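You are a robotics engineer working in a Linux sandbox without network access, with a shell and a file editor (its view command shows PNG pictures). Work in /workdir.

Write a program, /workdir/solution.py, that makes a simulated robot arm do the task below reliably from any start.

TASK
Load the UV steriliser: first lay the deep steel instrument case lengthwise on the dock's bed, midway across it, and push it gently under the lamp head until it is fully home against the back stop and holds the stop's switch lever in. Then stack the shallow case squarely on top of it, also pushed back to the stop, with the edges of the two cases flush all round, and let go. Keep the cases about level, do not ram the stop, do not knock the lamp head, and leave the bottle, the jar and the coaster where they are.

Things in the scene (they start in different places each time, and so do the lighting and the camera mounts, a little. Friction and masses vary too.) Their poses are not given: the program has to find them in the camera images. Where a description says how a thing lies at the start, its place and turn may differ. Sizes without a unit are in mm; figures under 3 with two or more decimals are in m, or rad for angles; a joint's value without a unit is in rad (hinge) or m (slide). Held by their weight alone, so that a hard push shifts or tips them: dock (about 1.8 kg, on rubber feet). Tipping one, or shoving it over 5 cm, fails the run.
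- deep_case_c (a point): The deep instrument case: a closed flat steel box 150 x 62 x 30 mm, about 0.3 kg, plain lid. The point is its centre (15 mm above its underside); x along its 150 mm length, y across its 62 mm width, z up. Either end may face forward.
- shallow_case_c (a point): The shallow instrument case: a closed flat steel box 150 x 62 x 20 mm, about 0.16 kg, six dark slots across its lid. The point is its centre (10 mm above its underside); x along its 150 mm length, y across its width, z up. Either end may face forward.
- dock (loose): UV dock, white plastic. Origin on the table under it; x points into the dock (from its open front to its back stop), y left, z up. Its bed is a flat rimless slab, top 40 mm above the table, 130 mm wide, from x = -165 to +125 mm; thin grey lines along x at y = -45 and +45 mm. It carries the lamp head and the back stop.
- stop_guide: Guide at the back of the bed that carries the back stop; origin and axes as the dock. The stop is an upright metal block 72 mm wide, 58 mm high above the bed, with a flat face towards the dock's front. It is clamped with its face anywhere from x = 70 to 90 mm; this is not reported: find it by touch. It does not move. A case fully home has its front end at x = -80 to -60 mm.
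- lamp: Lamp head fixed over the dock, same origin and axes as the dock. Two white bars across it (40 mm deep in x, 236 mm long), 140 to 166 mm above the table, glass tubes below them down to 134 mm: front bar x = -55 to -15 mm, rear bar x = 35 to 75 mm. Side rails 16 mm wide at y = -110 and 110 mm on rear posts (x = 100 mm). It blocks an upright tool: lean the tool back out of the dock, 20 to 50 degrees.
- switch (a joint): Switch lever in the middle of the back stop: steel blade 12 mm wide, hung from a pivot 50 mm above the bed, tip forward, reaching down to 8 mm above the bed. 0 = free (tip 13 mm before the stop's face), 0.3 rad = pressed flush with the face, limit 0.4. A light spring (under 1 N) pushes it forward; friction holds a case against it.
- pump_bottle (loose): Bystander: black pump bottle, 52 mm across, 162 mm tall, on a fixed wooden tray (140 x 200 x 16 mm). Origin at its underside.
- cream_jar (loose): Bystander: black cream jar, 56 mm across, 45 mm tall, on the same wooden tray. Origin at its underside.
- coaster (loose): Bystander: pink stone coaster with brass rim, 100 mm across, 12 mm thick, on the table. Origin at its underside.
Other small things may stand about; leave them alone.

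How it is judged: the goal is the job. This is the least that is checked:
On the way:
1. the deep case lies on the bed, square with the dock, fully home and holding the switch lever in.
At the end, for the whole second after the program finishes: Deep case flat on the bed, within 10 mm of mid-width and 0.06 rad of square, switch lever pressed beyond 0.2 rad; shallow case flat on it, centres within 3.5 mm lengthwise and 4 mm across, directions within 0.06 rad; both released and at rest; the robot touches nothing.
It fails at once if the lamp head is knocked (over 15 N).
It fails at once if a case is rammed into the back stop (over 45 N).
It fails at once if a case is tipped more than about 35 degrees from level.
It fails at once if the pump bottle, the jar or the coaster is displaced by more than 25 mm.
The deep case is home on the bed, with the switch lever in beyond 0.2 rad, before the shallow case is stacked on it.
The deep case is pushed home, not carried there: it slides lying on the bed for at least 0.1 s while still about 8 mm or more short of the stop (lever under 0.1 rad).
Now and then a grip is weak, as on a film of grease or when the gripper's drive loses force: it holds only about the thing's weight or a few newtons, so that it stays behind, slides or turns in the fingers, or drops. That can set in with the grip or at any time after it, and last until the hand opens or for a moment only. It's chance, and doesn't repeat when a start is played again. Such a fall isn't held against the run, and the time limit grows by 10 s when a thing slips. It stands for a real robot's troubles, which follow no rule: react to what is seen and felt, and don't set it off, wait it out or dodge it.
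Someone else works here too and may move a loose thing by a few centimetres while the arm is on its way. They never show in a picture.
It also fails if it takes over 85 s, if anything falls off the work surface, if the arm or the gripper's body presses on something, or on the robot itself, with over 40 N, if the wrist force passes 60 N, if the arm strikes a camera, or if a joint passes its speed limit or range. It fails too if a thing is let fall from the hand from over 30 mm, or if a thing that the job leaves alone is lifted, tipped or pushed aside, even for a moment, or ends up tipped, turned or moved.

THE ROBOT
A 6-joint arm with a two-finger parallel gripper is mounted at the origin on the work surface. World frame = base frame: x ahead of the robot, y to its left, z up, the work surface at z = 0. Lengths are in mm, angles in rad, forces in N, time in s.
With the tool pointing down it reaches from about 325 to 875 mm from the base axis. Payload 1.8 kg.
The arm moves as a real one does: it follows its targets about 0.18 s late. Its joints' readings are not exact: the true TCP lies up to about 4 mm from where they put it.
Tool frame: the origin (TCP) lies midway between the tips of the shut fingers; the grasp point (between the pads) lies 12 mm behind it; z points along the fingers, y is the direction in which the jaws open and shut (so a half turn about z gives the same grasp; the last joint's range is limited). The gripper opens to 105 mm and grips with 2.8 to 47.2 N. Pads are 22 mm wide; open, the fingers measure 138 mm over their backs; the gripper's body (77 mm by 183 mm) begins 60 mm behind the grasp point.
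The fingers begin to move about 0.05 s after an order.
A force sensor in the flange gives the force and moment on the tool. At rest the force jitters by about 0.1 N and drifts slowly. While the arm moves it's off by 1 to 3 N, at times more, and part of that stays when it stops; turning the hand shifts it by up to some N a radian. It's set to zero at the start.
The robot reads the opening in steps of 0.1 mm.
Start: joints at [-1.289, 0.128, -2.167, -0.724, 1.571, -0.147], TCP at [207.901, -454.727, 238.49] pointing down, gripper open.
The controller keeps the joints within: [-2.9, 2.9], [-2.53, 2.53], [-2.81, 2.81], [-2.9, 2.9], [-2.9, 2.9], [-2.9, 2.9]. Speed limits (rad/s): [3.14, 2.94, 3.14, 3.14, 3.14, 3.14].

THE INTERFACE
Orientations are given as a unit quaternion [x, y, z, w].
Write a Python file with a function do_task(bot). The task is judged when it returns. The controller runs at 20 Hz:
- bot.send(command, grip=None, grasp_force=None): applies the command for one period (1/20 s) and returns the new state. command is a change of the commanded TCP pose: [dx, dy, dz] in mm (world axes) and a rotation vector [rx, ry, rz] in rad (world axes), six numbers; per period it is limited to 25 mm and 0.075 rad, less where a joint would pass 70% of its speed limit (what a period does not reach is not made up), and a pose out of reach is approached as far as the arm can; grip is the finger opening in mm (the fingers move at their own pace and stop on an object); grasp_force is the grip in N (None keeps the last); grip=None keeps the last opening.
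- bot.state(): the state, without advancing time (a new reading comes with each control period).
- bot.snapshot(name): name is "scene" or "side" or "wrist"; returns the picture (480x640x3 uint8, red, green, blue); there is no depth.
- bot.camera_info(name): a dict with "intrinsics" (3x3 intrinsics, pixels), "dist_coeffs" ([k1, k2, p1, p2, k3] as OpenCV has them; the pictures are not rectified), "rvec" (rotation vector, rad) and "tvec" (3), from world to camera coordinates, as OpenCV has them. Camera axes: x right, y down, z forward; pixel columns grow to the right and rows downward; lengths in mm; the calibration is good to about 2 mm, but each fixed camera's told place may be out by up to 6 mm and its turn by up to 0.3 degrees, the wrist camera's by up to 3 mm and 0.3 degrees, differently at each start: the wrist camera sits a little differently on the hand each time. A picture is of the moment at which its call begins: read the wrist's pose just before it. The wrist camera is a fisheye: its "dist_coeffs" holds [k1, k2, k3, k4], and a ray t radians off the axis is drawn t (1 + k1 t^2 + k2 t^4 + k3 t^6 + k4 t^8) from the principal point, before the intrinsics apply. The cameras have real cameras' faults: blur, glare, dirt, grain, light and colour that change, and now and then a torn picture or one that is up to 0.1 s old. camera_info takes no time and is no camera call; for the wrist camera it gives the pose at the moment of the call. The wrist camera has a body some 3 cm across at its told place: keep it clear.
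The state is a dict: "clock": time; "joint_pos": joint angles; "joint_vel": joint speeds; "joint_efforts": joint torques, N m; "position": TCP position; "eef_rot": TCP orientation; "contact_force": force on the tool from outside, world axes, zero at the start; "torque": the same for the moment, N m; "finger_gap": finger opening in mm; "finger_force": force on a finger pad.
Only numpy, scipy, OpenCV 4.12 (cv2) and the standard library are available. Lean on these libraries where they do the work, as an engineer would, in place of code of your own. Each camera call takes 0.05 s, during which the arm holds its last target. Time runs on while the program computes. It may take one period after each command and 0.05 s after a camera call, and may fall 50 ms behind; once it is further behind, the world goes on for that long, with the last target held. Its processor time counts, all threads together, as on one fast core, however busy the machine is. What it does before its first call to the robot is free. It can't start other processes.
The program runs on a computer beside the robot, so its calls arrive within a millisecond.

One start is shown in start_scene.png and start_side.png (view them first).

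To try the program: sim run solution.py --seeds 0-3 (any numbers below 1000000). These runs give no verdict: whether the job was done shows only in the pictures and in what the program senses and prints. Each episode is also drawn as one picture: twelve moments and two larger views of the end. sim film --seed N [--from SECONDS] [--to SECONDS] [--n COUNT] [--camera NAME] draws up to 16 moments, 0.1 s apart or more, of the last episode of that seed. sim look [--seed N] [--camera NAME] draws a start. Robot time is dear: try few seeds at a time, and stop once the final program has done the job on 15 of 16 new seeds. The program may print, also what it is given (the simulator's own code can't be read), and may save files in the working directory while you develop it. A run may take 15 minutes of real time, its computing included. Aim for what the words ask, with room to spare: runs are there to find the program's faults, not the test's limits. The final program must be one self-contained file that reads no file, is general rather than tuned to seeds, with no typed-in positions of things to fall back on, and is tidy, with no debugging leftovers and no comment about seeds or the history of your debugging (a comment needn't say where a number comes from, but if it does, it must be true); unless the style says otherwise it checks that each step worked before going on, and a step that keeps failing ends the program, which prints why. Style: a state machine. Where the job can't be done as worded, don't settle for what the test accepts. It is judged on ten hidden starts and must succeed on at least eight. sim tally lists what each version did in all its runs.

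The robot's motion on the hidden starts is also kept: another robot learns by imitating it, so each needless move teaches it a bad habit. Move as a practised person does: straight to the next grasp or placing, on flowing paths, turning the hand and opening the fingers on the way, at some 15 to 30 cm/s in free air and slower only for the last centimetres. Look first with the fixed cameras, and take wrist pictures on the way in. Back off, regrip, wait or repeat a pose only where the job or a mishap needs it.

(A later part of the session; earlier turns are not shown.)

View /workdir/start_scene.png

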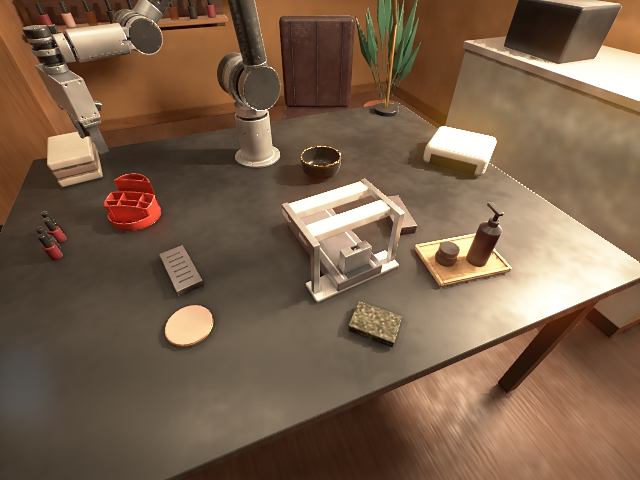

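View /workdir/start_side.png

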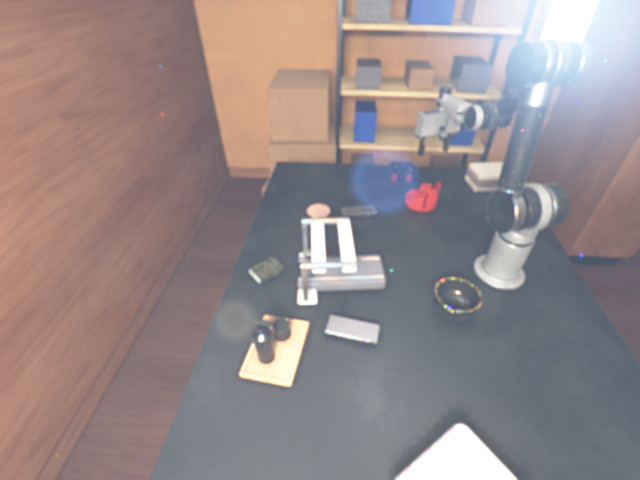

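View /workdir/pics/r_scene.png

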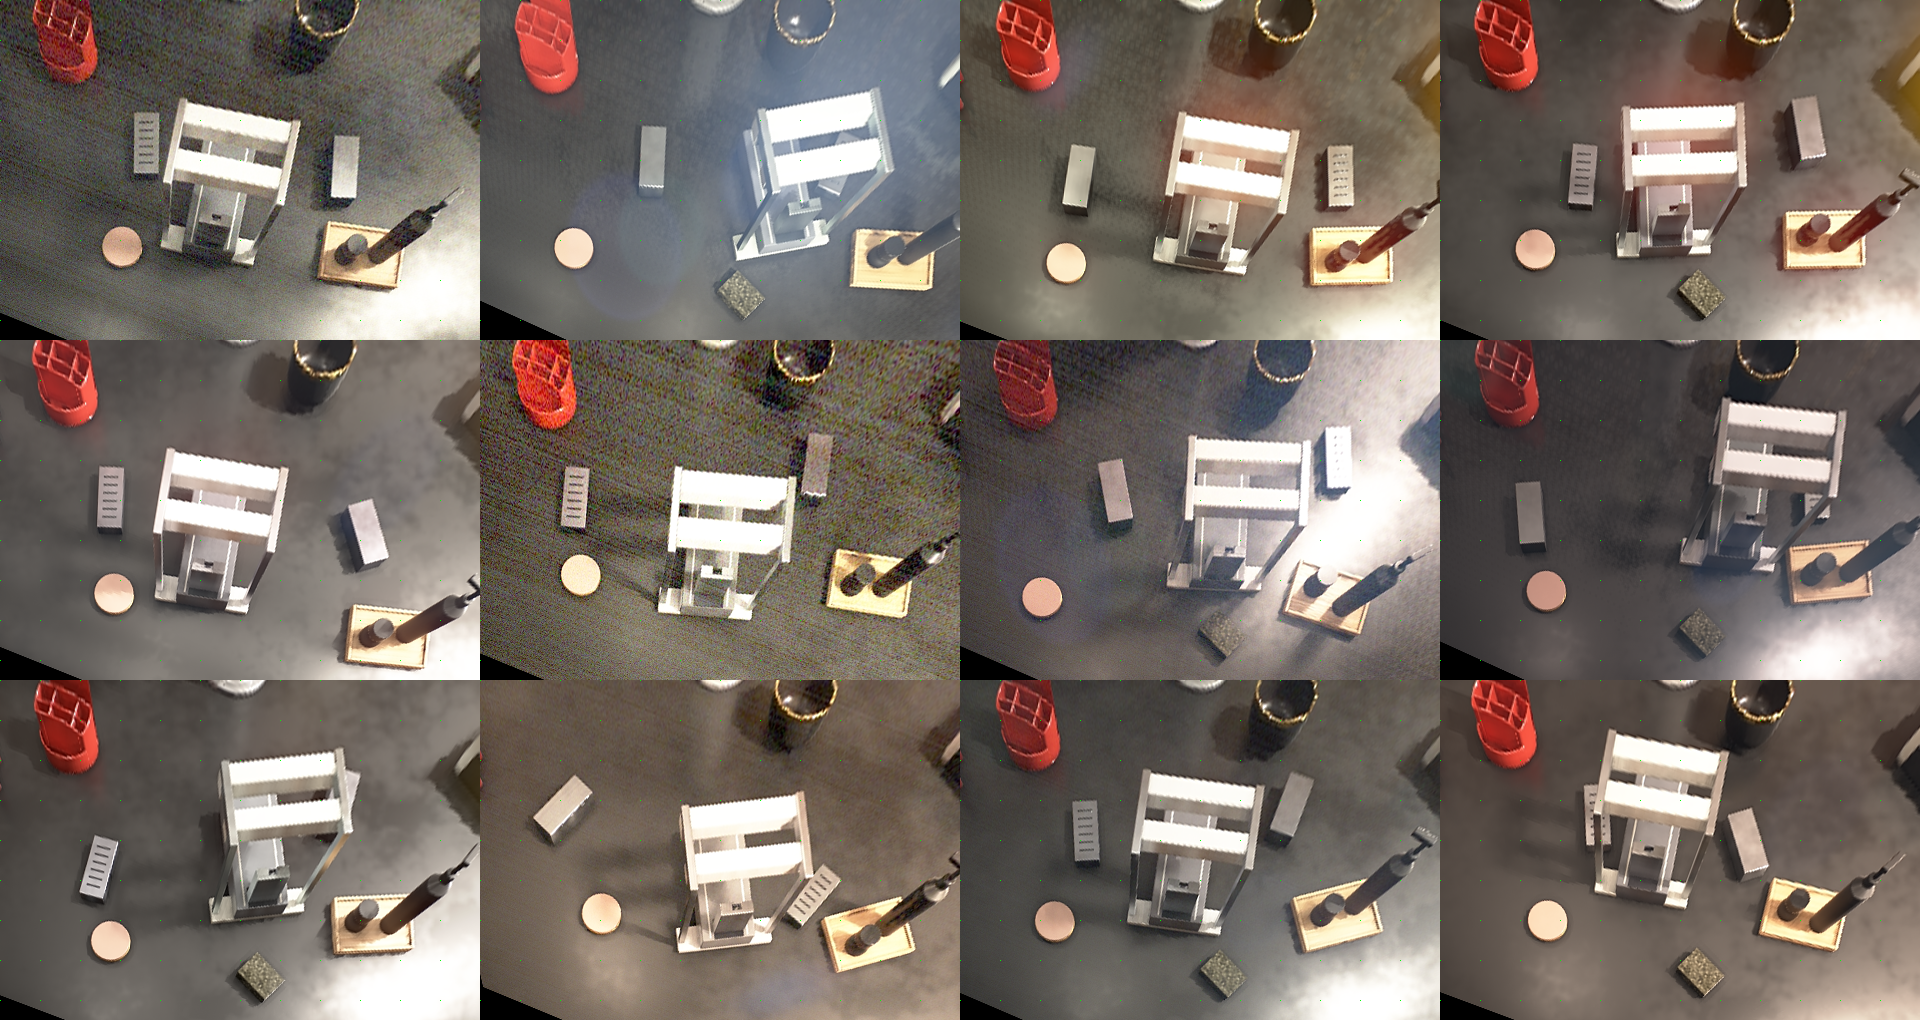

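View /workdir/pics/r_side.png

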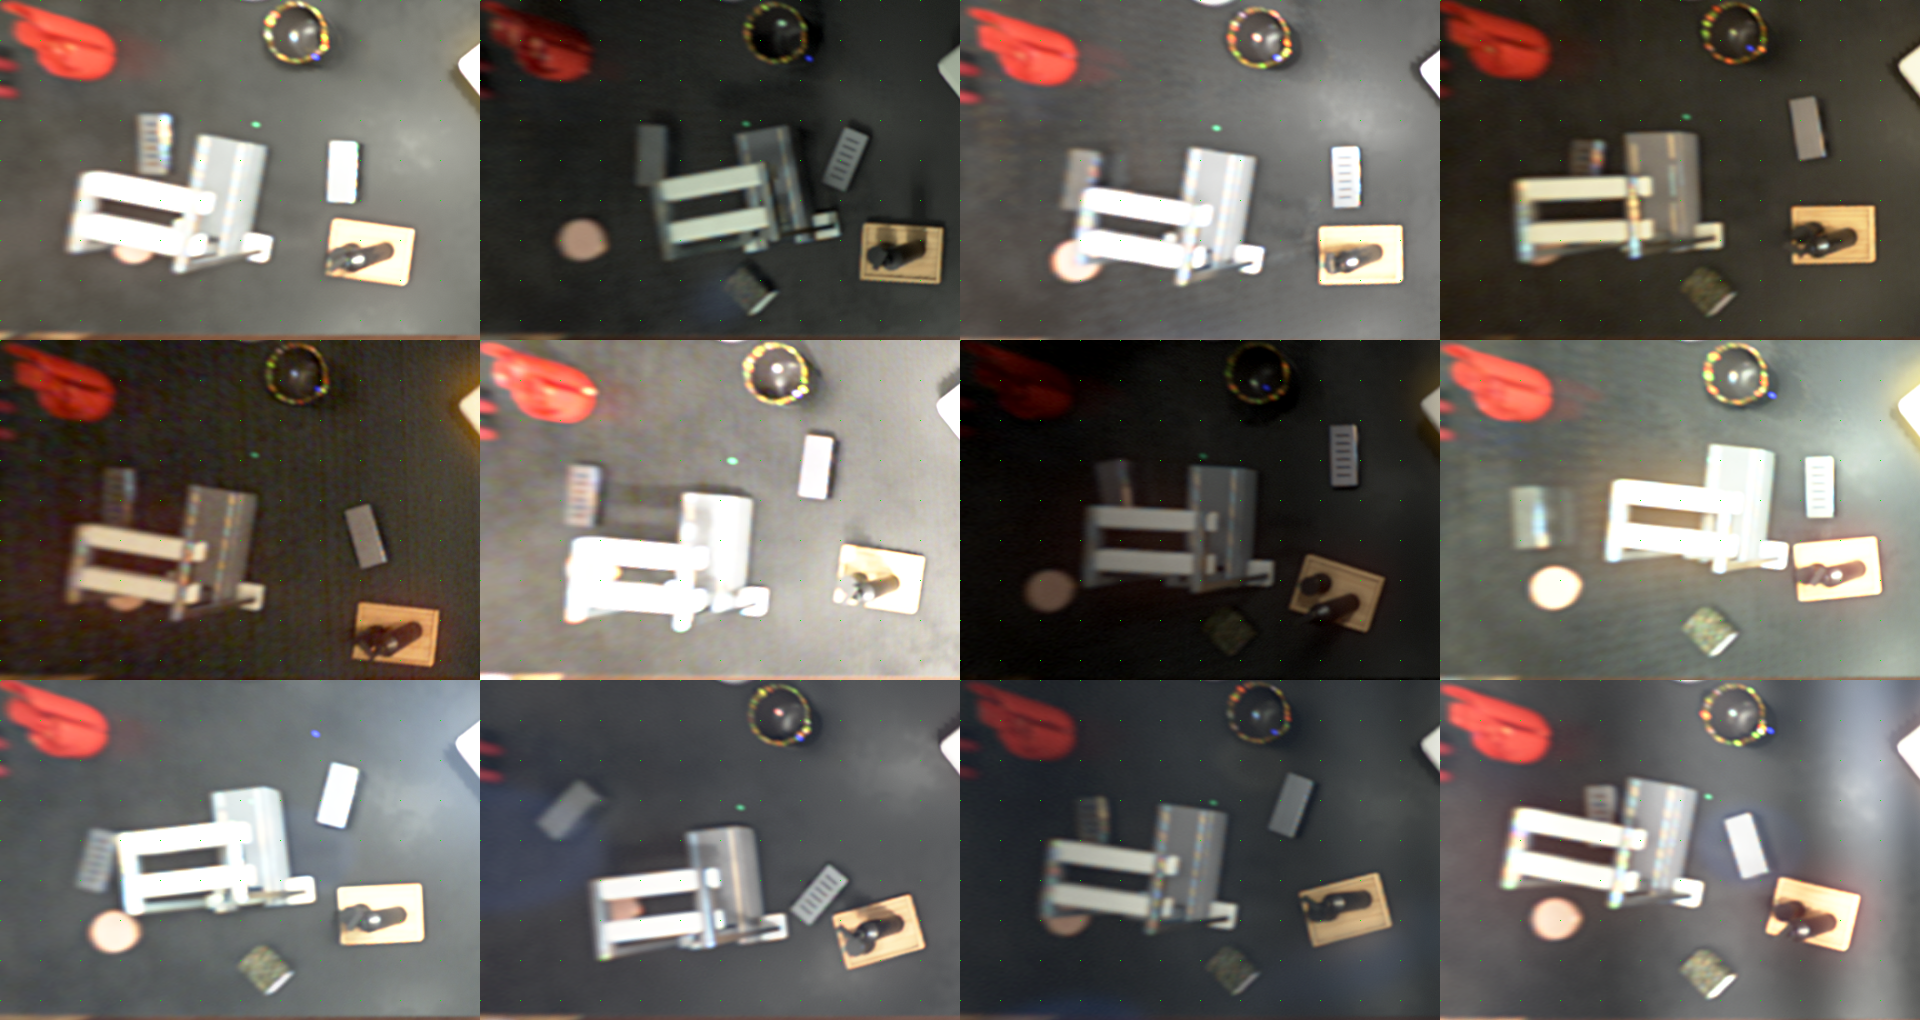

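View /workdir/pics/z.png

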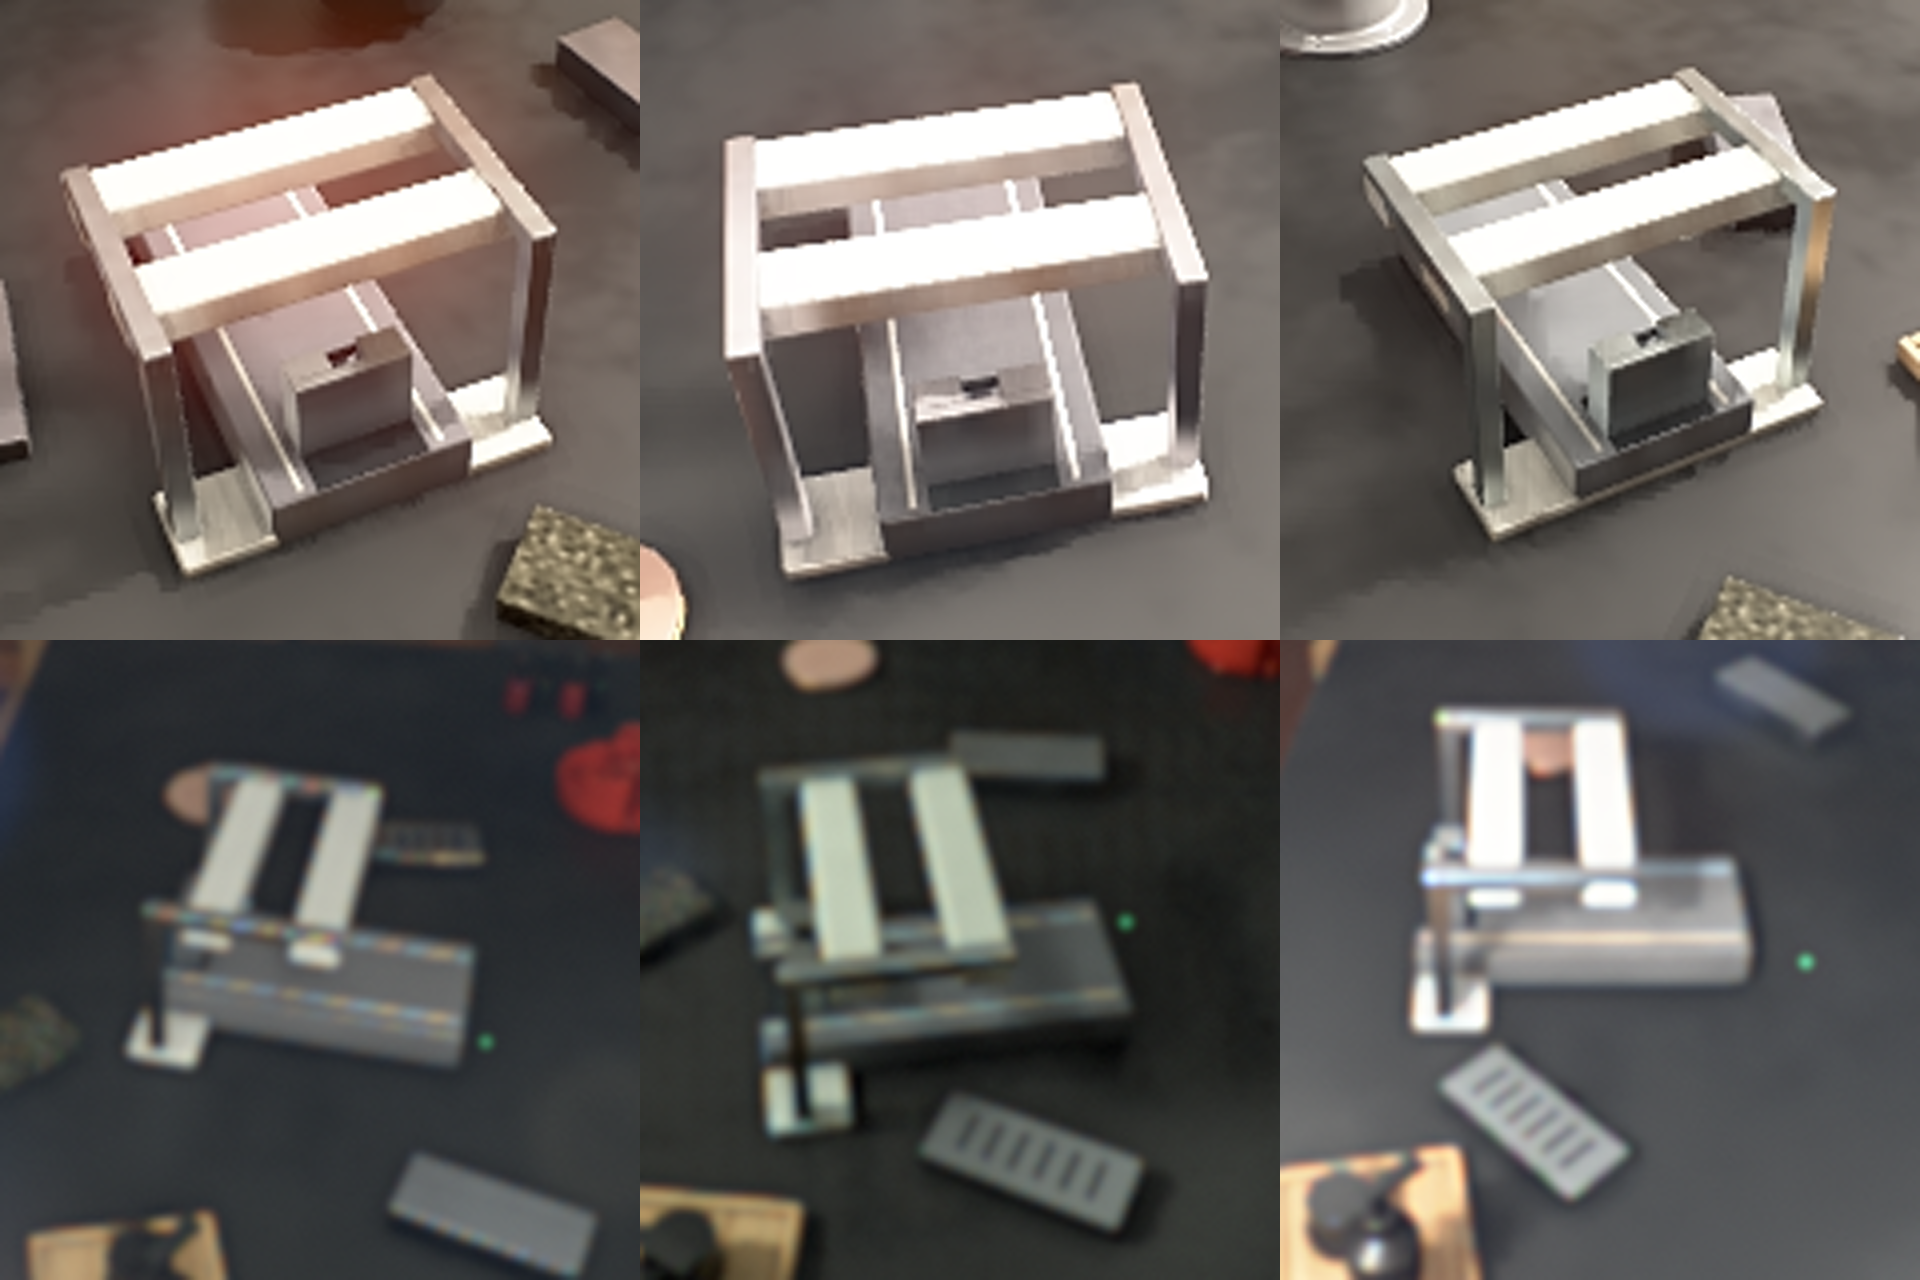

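```bash
cd /workdir; cat > sweep.py <<'E'
import numpy as np, pickle, time
from scipy.spatial.transform import Rotation as R
def ori(yaw,lean): return R.from_euler('z',yaw)*R.from_euler('y',-lean)*R.from_euler('x',np.pi)
def do_task(bot):
    s=bot.state();p=s['position'].copy();r=R.from_quat(s['eef_rot']);log=[];pics=[]
    for tp,yaw,lean,T in [((450,-300,220),-10,25,1.6),((500,-300,150),20,35,1.2),((450,-200,260),0,30,1),((480,0,260),0,45,1.3),((480,0,260),0,20,1),((450,280,260),0,30,1.5),((420,300,180),-30,30,1.2)]:
        p0=p.copy();r0=r;rv=(ori(np.radians(yaw),np.radians(lean))*r0.inv()).as_rotvec();n=int(T*20)
        for k in range(1,n+13):
            u=min(k/n,1);u=u*u*(3-2*u);pn=p0+(np.array(tp)-p0)*u;rn=R.from_rotvec(rv*u)*r0
            s=bot.send(np.r_[pn-p,(rn*r.inv()).as_rotvec()]);p,r=pn,rn;log.append((s,p,r.as_quat()))
        pics.append({c:(bot.camera_info(c),bot.snapshot(c)) for c in('wrist','scene','side')}|{'state':bot.state()})
    pickle.dump((log,pics),open('/workdir/data/sweep.pkl','wb'))
E
time sim run sweep.py --seeds 3; cat > kin.py <<'E'
import pickle,numpy as np,cv2
from scipy.spatial.transform import Rotation as R
np.set_printoptions(precision=3,suppress=True,linewidth=170)
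log,pics=pickle.load(open('data/sweep.pkl','rb'))
q=np.array([l[0]['joint_pos'] for l in log]);P=np.array([l[0]['position'] for l in log]);Rt=R.from_quat([l[0]['eef_rot'] for l in log])
E=lambda a,x:R.from_euler(a,x)
R1=E('z',q[:,0]);R2=R1*E('y',q[:,1]);R3=R2*E('y',-q[:,2]);R4=R3*E('y',q[:,3])
for s5 in(1,-1):
  R5=R4*E('z',s5*q[:,4]); z=(R5.inv()*Rt).apply([0,0,1]);print(s5,z.mean(0),z.std(0))
A=np.stack([np.tile([0,0,1.],(len(q),1)),R1.apply([0,1,0]),R1.apply([1,0,0]),R2.apply([0,0,1]),R3.apply([0,0,1]),R3.apply([1,0,0]),R4.apply([0,0,1]),Rt.apply([0,0,1])],-1).reshape(-1,8)
x=np.linalg.lstsq(A,P.ravel(),rcond=None)[0];print(x,np.abs(A@x-P.ravel()).max())
for l in log[::5]: print(round(l[0]['clock'],2),l[0]['joint_pos'],l[0]['position']-l[1],l[0]['contact_force'],l[0]['torque'])
cv2.imwrite('pics/sw.png',np.vstack([np.hstack([pics[i][c][1][:,:,::-1] for c in('wrist','scene','side')]) for i in (1,3,6)]))
E
python3 kin.py
```

View /workdir/pics/sw.png

```text
seed 3: ran (15.35 s)
  peaks (forces smoothed over 0.04 s; joint_speed as a share of its limit): {'wrist_N': 1.07, 'joint_speed': 0.57}; upsets: ['deep_case was moved 25 mm at 10.9 s']
seed 3 drawn, picture: /workdir/pics/film_13_3.png
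1 run
1 [-0. -1.  0.] [0. 0. 0.]
-1 [-0.209  0.816  0.   ] [0.509 0.178 0.   ]
[276.99  73.1   -0.   393.67 321.17  -0.   203.75 216.18] 3.979039320256561e-13
0.05 [-1.289  0.129 -2.168 -0.724  1.571 -0.147] [-0.696 -0.443  0.051] [ 0.055 -0.075  0.243] [ 0.001  0.004 -0.001]
0.3 [-1.281  0.128 -2.177 -0.744  1.577 -0.161] [-17.529 -12.73    2.166] [-1.409  0.011 -1.43 ] [-0.02   0.042 -0.001]
0.55 [-1.225  0.121 -2.235 -0.842  1.611 -0.221] [-30.72  -21.237   3.407] [-0.514  0.249  1.034] [ 0.007  0.052 -0.007]
0.8 [-1.134  0.126 -2.31  -1.004  1.664 -0.314] [-37.309 -26.797   9.093] [-1.398  0.975 -2.163] [ 0.064  0.108 -0.   ]
1.05 [-1.027  0.18  -2.369 -1.199  1.724 -0.416] [-36.694 -26.787   9.164] [-1.509  1.318 -2.78 ] [ 0.093  0.176 -0.011]
1.3 [-0.927  0.262 -2.395 -1.38   1.778 -0.51 ] [-28.747 -21.49    8.084] [-1.592 -0.328 -0.643] [0.098 0.232 0.009]
1.55 [-0.857  0.334 -2.396 -1.501  1.816 -0.579] [-14.174 -10.178   5.056] [-1.218 -1.123 -0.995] [0.085 0.268 0.009]
1.8 [-0.832  0.365 -2.396 -1.542  1.83  -0.604] [-2.785 -0.154  0.501] [-1.784 -0.066 -0.803] [0.068 0.289 0.001]
2.05 [-0.83   0.369 -2.393 -1.547  1.832 -0.607] [-0.63  -0.317  1.063] [-2.044  0.237 -0.81 ] [ 0.068  0.294 -0.015]
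2.45 [-0.829  0.371 -2.391 -1.547  1.832 -0.608] [-0.852 -0.496  2.291] [-2.206  0.071 -0.98 ] [ 0.07   0.311 -0.007]
2.7 [-0.829  0.394 -2.386 -1.566  1.859 -0.649] [-4.591  1.553 11.128] [-1.755  0.561 -1.629] [ 0.05   0.315 -0.004]
2.95 [-0.837  0.465 -2.368 -1.602  1.933 -0.767] [-6.421  4.293 14.899] [-2.97  -0.14  -1.154] [ 0.014  0.342 -0.002]
3.2 [-0.85   0.55  -2.332 -1.615  2.026 -0.927] [-6.449  4.41  13.887] [-2.787 -0.169 -0.83 ] [-0.037  0.355  0.003]
3.45 [-0.859  0.615 -2.289 -1.604  2.103 -1.072] [-2.033  3.485 10.43 ] [-3.673  0.21  -0.905] [-0.09   0.376  0.004]
3.7 [-0.865  0.642 -2.266 -1.58   2.137 -1.142] [2.003 2.747 2.168] [-2.771 -0.097 -1.024] [-0.124  0.387  0.008]
3.95 [-0.871  0.642 -2.263 -1.573  2.142 -1.151] [0.772 0.066 1.491] [-2.446  0.269 -0.746] [-0.112  0.382  0.008]
4.35 [-0.873  0.642 -2.263 -1.571  2.142 -1.152] [ 0.563 -1.322  0.301] [-3.063  0.205 -0.779] [-0.116  0.388  0.012]
4.6 [-0.872  0.63  -2.281 -1.58   2.131 -1.118] [  6.432 -19.547 -20.78 ] [-2.576 -0.15  -1.191] [-0.161  0.415 -0.017]
4.85 [-0.842  0.528 -2.375 -1.629  2.076 -0.983] [ 10.613 -30.341 -29.648] [-2.894  1.21  -3.703] [-0.087  0.39  -0.006]
5.1 [-0.787  0.372 -2.474 -1.642  1.993 -0.807] [ 10.49  -27.516 -23.246] [-2.775 -1.628 -1.337] [-0.015  0.382  0.   ]
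5.35 [-0.738  0.236 -2.528 -1.607  1.926 -0.679] [  4.016 -12.228  -2.306] [-1.349  0.688 -0.207] [0.045 0.368 0.013]
5.6 [-0.721  0.208 -2.541 -1.591  1.909 -0.648] [ 0.462 -3.404  0.405] [-1.906  0.038 -0.848] [ 0.018  0.362 -0.003]
5.85 [-0.717  0.205 -2.544 -1.589  1.907 -0.646] [ 0.238 -1.132  0.207] [-1.919  0.048 -0.869] [ 0.022  0.351 -0.002]
6.25 [-0.713  0.203 -2.548 -1.59   1.906 -0.64 ] [ -2.105 -10.893  -0.351] [-2.551 -0.16  -1.363] [-0.018  0.403 -0.017]
6.5 [-0.668  0.228 -2.59  -1.712  1.905 -0.587] [ -4.309 -30.057   4.725] [-2.695 -0.451 -0.279] [-0.006  0.375 -0.016]
6.75 [-0.567  0.326 -2.657 -1.964  1.886 -0.475] [ -5.025 -39.25    4.44 ] [-0.673  1.197 -0.014] [ 0.007  0.411 -0.006]
7.0 [-0.429  0.479 -2.701 -2.261  1.837 -0.337] [ -4.308 -36.547   3.157] [-1.008  0.    -1.067] [0.018 0.439 0.005]
7.25 [-0.298  0.612 -2.707 -2.477  1.772 -0.221] [ -3.025 -21.318   1.18 ] [-1.722  0.496 -1.014] [0.034 0.473 0.009]
7.5 [-0.234  0.667 -2.705 -2.563  1.736 -0.169] [-2.702 -1.93  -0.249] [-1.365  0.169 -1.049] [0.037 0.496 0.006]
7.75 [-0.228  0.675 -2.698 -2.576  1.731 -0.162] [-0.516 -0.857  1.459] [-2.133  0.141 -1.054] [0.025 0.484 0.005]
8.15 [-0.227  0.678 -2.696 -2.578  1.731 -0.162] [ 0.077 -0.626  0.928] [-2.124  0.022 -1.1  ] [ 0.021  0.495 -0.002]
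8.4 [-0.224  0.644 -2.694 -2.502  1.723 -0.161] [ 0.083 -0.791 -5.208] [-2.56  -1.002 -0.549] [ 0.006  0.494 -0.005]
8.65 [-0.212  0.447 -2.664 -2.163  1.696 -0.166] [ 1.045 -0.993 -4.345] [-1.898  0.838 -0.297] [0.02  0.429 0.003]
8.9 [-0.196  0.232 -2.587 -1.73   1.662 -0.169] [ 1.696 -0.922 -0.977] [-1.988 -0.37  -1.473] [0.02  0.339 0.001]
9.15 [-0.185  0.126 -2.512 -1.443  1.638 -0.169] [ 1.373 -0.678  0.757] [-1.833 -0.131 -0.828] [0.018 0.264 0.   ]
9.4 [-0.182  0.108 -2.494 -1.377  1.633 -0.169] [ 0.327 -0.562 -0.884] [-2.492  0.011 -0.826] [ 0.017  0.266 -0.006]
9.65 [-0.182  0.103 -2.491 -1.369  1.633 -0.171] [ 0.186 -0.586  0.266] [-2.27   0.065 -0.994] [ 0.021  0.255 -0.006]
10.05 [-0.178  0.101 -2.491 -1.367  1.631 -0.169] [  1.562 -12.294   0.807] [-2.122  0.23  -1.267] [-0.008  0.255 -0.01 ]
10.3 [-0.114  0.103 -2.502 -1.413  1.61  -0.106] [  6.447 -33.34    7.03 ] [-2.964 -1.541  0.35 ] [-0.011  0.274 -0.015]
10.55 [ 0.021  0.134 -2.521 -1.498  1.56   0.02 ] [  8.1   -45.221   7.092] [-2.586  0.381 -0.056] [-0.002  0.29  -0.005]
10.8 [ 0.195  0.189 -2.522 -1.577  1.485  0.176] [  4.839 -47.136   3.073] [-3.626  0.558 -1.515] [ 0.015  0.365 -0.01 ]
11.05 [ 0.362  0.249 -2.483 -1.617  1.404  0.321] [  2.983 -38.316   2.063] [-2.635  0.6   -0.236] [0.033 0.332 0.002]
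11.3 [ 0.478  0.296 -2.434 -1.622  1.343  0.42 ] [  0.272 -18.339   1.888] [-2.509 -0.049 -2.094] [0.046 0.353 0.007]
11.55 [ 0.517  0.317 -2.411 -1.622  1.321  0.455] [-0.639 -2.009  1.264] [-2.306  0.033 -0.736] [0.031 0.367 0.002]
11.8 [ 0.518  0.32  -2.408 -1.624  1.319  0.459] [ 0.186 -1.026  1.34 ] [-2.5    0.041 -0.981] [ 0.018  0.355 -0.006]
12.2 [ 0.519  0.322 -2.407 -1.624  1.319  0.46 ] [ 0.72  -0.968  2.445] [-2.509 -0.125 -0.873] [ 0.017  0.355 -0.008]
12.45 [ 0.533  0.335 -2.407 -1.626  1.294  0.512] [ 4.495 -3.371 12.179] [-1.319 -0.075 -0.94 ] [ 0.028  0.355 -0.006]
12.7 [ 0.573  0.374 -2.405 -1.625  1.229  0.663] [ 7.216 -4.224 19.63 ] [-1.415  1.422 -0.464] [ 0.064  0.321 -0.009]
12.95 [ 0.62   0.416 -2.392 -1.578  1.156  0.866] [ 7.115 -3.754 18.789] [ 0.075  1.091 -0.314] [ 0.128  0.346 -0.01 ]
13.2 [ 0.657  0.445 -2.373 -1.51   1.106  1.047] [ 4.733 -1.864 12.41 ] [-1.657  0.716 -0.862] [ 0.176  0.33  -0.01 ]
13.45 [ 0.672  0.457 -2.361 -1.468  1.087  1.133] [1.258 0.107 3.464] [-1.084  0.283 -0.551] [ 0.187  0.316 -0.001]
13.7 [ 0.673  0.458 -2.36  -1.458  1.085  1.144] [ 0.492 -0.389  1.546] [-0.88   0.473 -0.53 ] [0.193 0.297 0.   ]

real	0m11.557s
user	0m0.024s
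sys	0m0.000s
```

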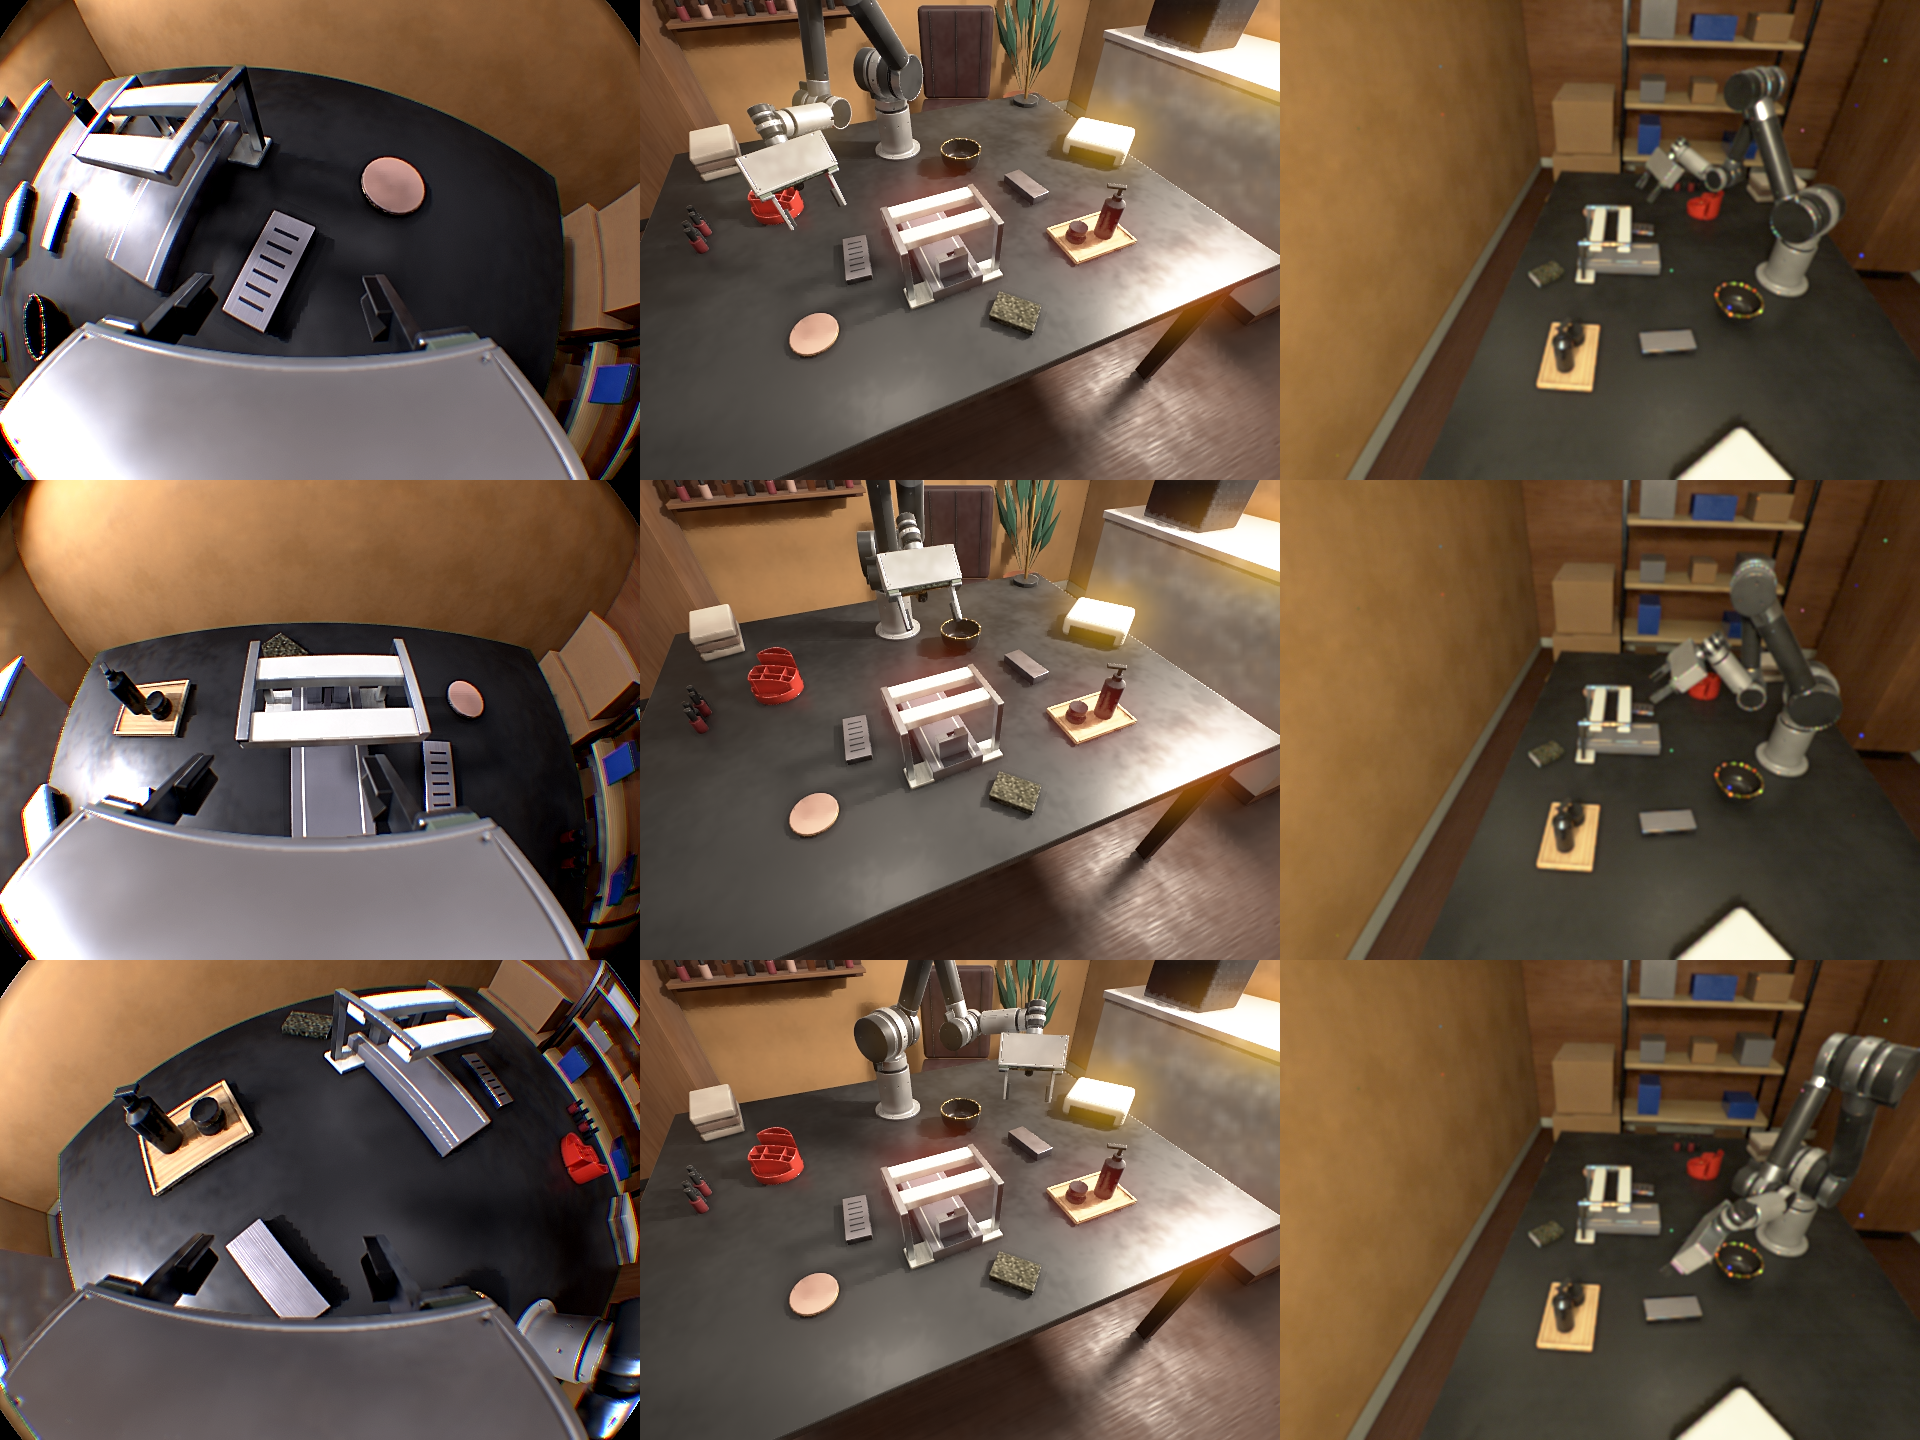

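```bash
cd /workdir; cat > z.py <<'E'
import pickle,numpy as np,cv2
log,pics=pickle.load(open('data/sweep.pkl','rb'))
def rect(p,c,z,x0,y0,n=320,st=.5):
    i,im=p[c];X,Y=np.meshgrid(x0+np.arange(n/2,-n/2,-st),y0+np.arange(n/2,-n/2,-st),indexing='ij');P=np.stack([X,Y,0*X+z],-1).reshape(-1,1,3)
    f=cv2.fisheye.projectPoints if c=='wrist' else cv2.projectPoints
    uv=f(P,i['rvec'],i['tvec'],i['intrinsics'],i['dist_coeffs'])[0].reshape(*X.shape,2).astype(np.float32)
    return cv2.remap(np.ascontiguousarray(im[:,:,::-1]),uv,None,cv2.INTER_CUBIC)
a=[rect(pics[1],'wrist',20,535,-245,160,.25),rect(pics[6],'wrist',30,420,320,160*1.25,.25*1.25),rect(pics[4],'wrist',166,600,-40)]
b=[rect(pics[4],'wrist',40,560,-40),cv2.resize(pics[1]['wrist'][1][50:290,50:290,::-1],(640,640),interpolation=cv2.INTER_CUBIC),cv2.resize(pics[3]['side'][1][130:370,330:570,::-1],(640,640),interpolation=cv2.INTER_CUBIC)]
cv2.imwrite('pics/z.png',np.vstack([np.hstack(a),np.hstack(b)]))
# bowl rim centre
def ray(i,uv):
    n=cv2.undistortPoints(np.array([[uv]],float),i['intrinsics'],i['dist_coeffs']).ravel();Rm=cv2.Rodrigues(i['rvec'])[0];return -Rm.T@i['tvec'],Rm.T@np.r_[n,1]
o1,d1=ray(pics[1]['scene'][0],(320.5,149));o2,d2=ray(pics[1]['side'][0],(458.5,299))
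t=np.linalg.lstsq(np.c_[d1,-d2],o2-o1,rcond=None)[0];print(o1+t[0]*d1,o2+t[1]*d2)
E
python3 z.py
```

View /workdir/pics/z.png

```text
[203.27235978 179.9516215   63.74218989] [200.8503001  178.20502217  66.56488238]
```

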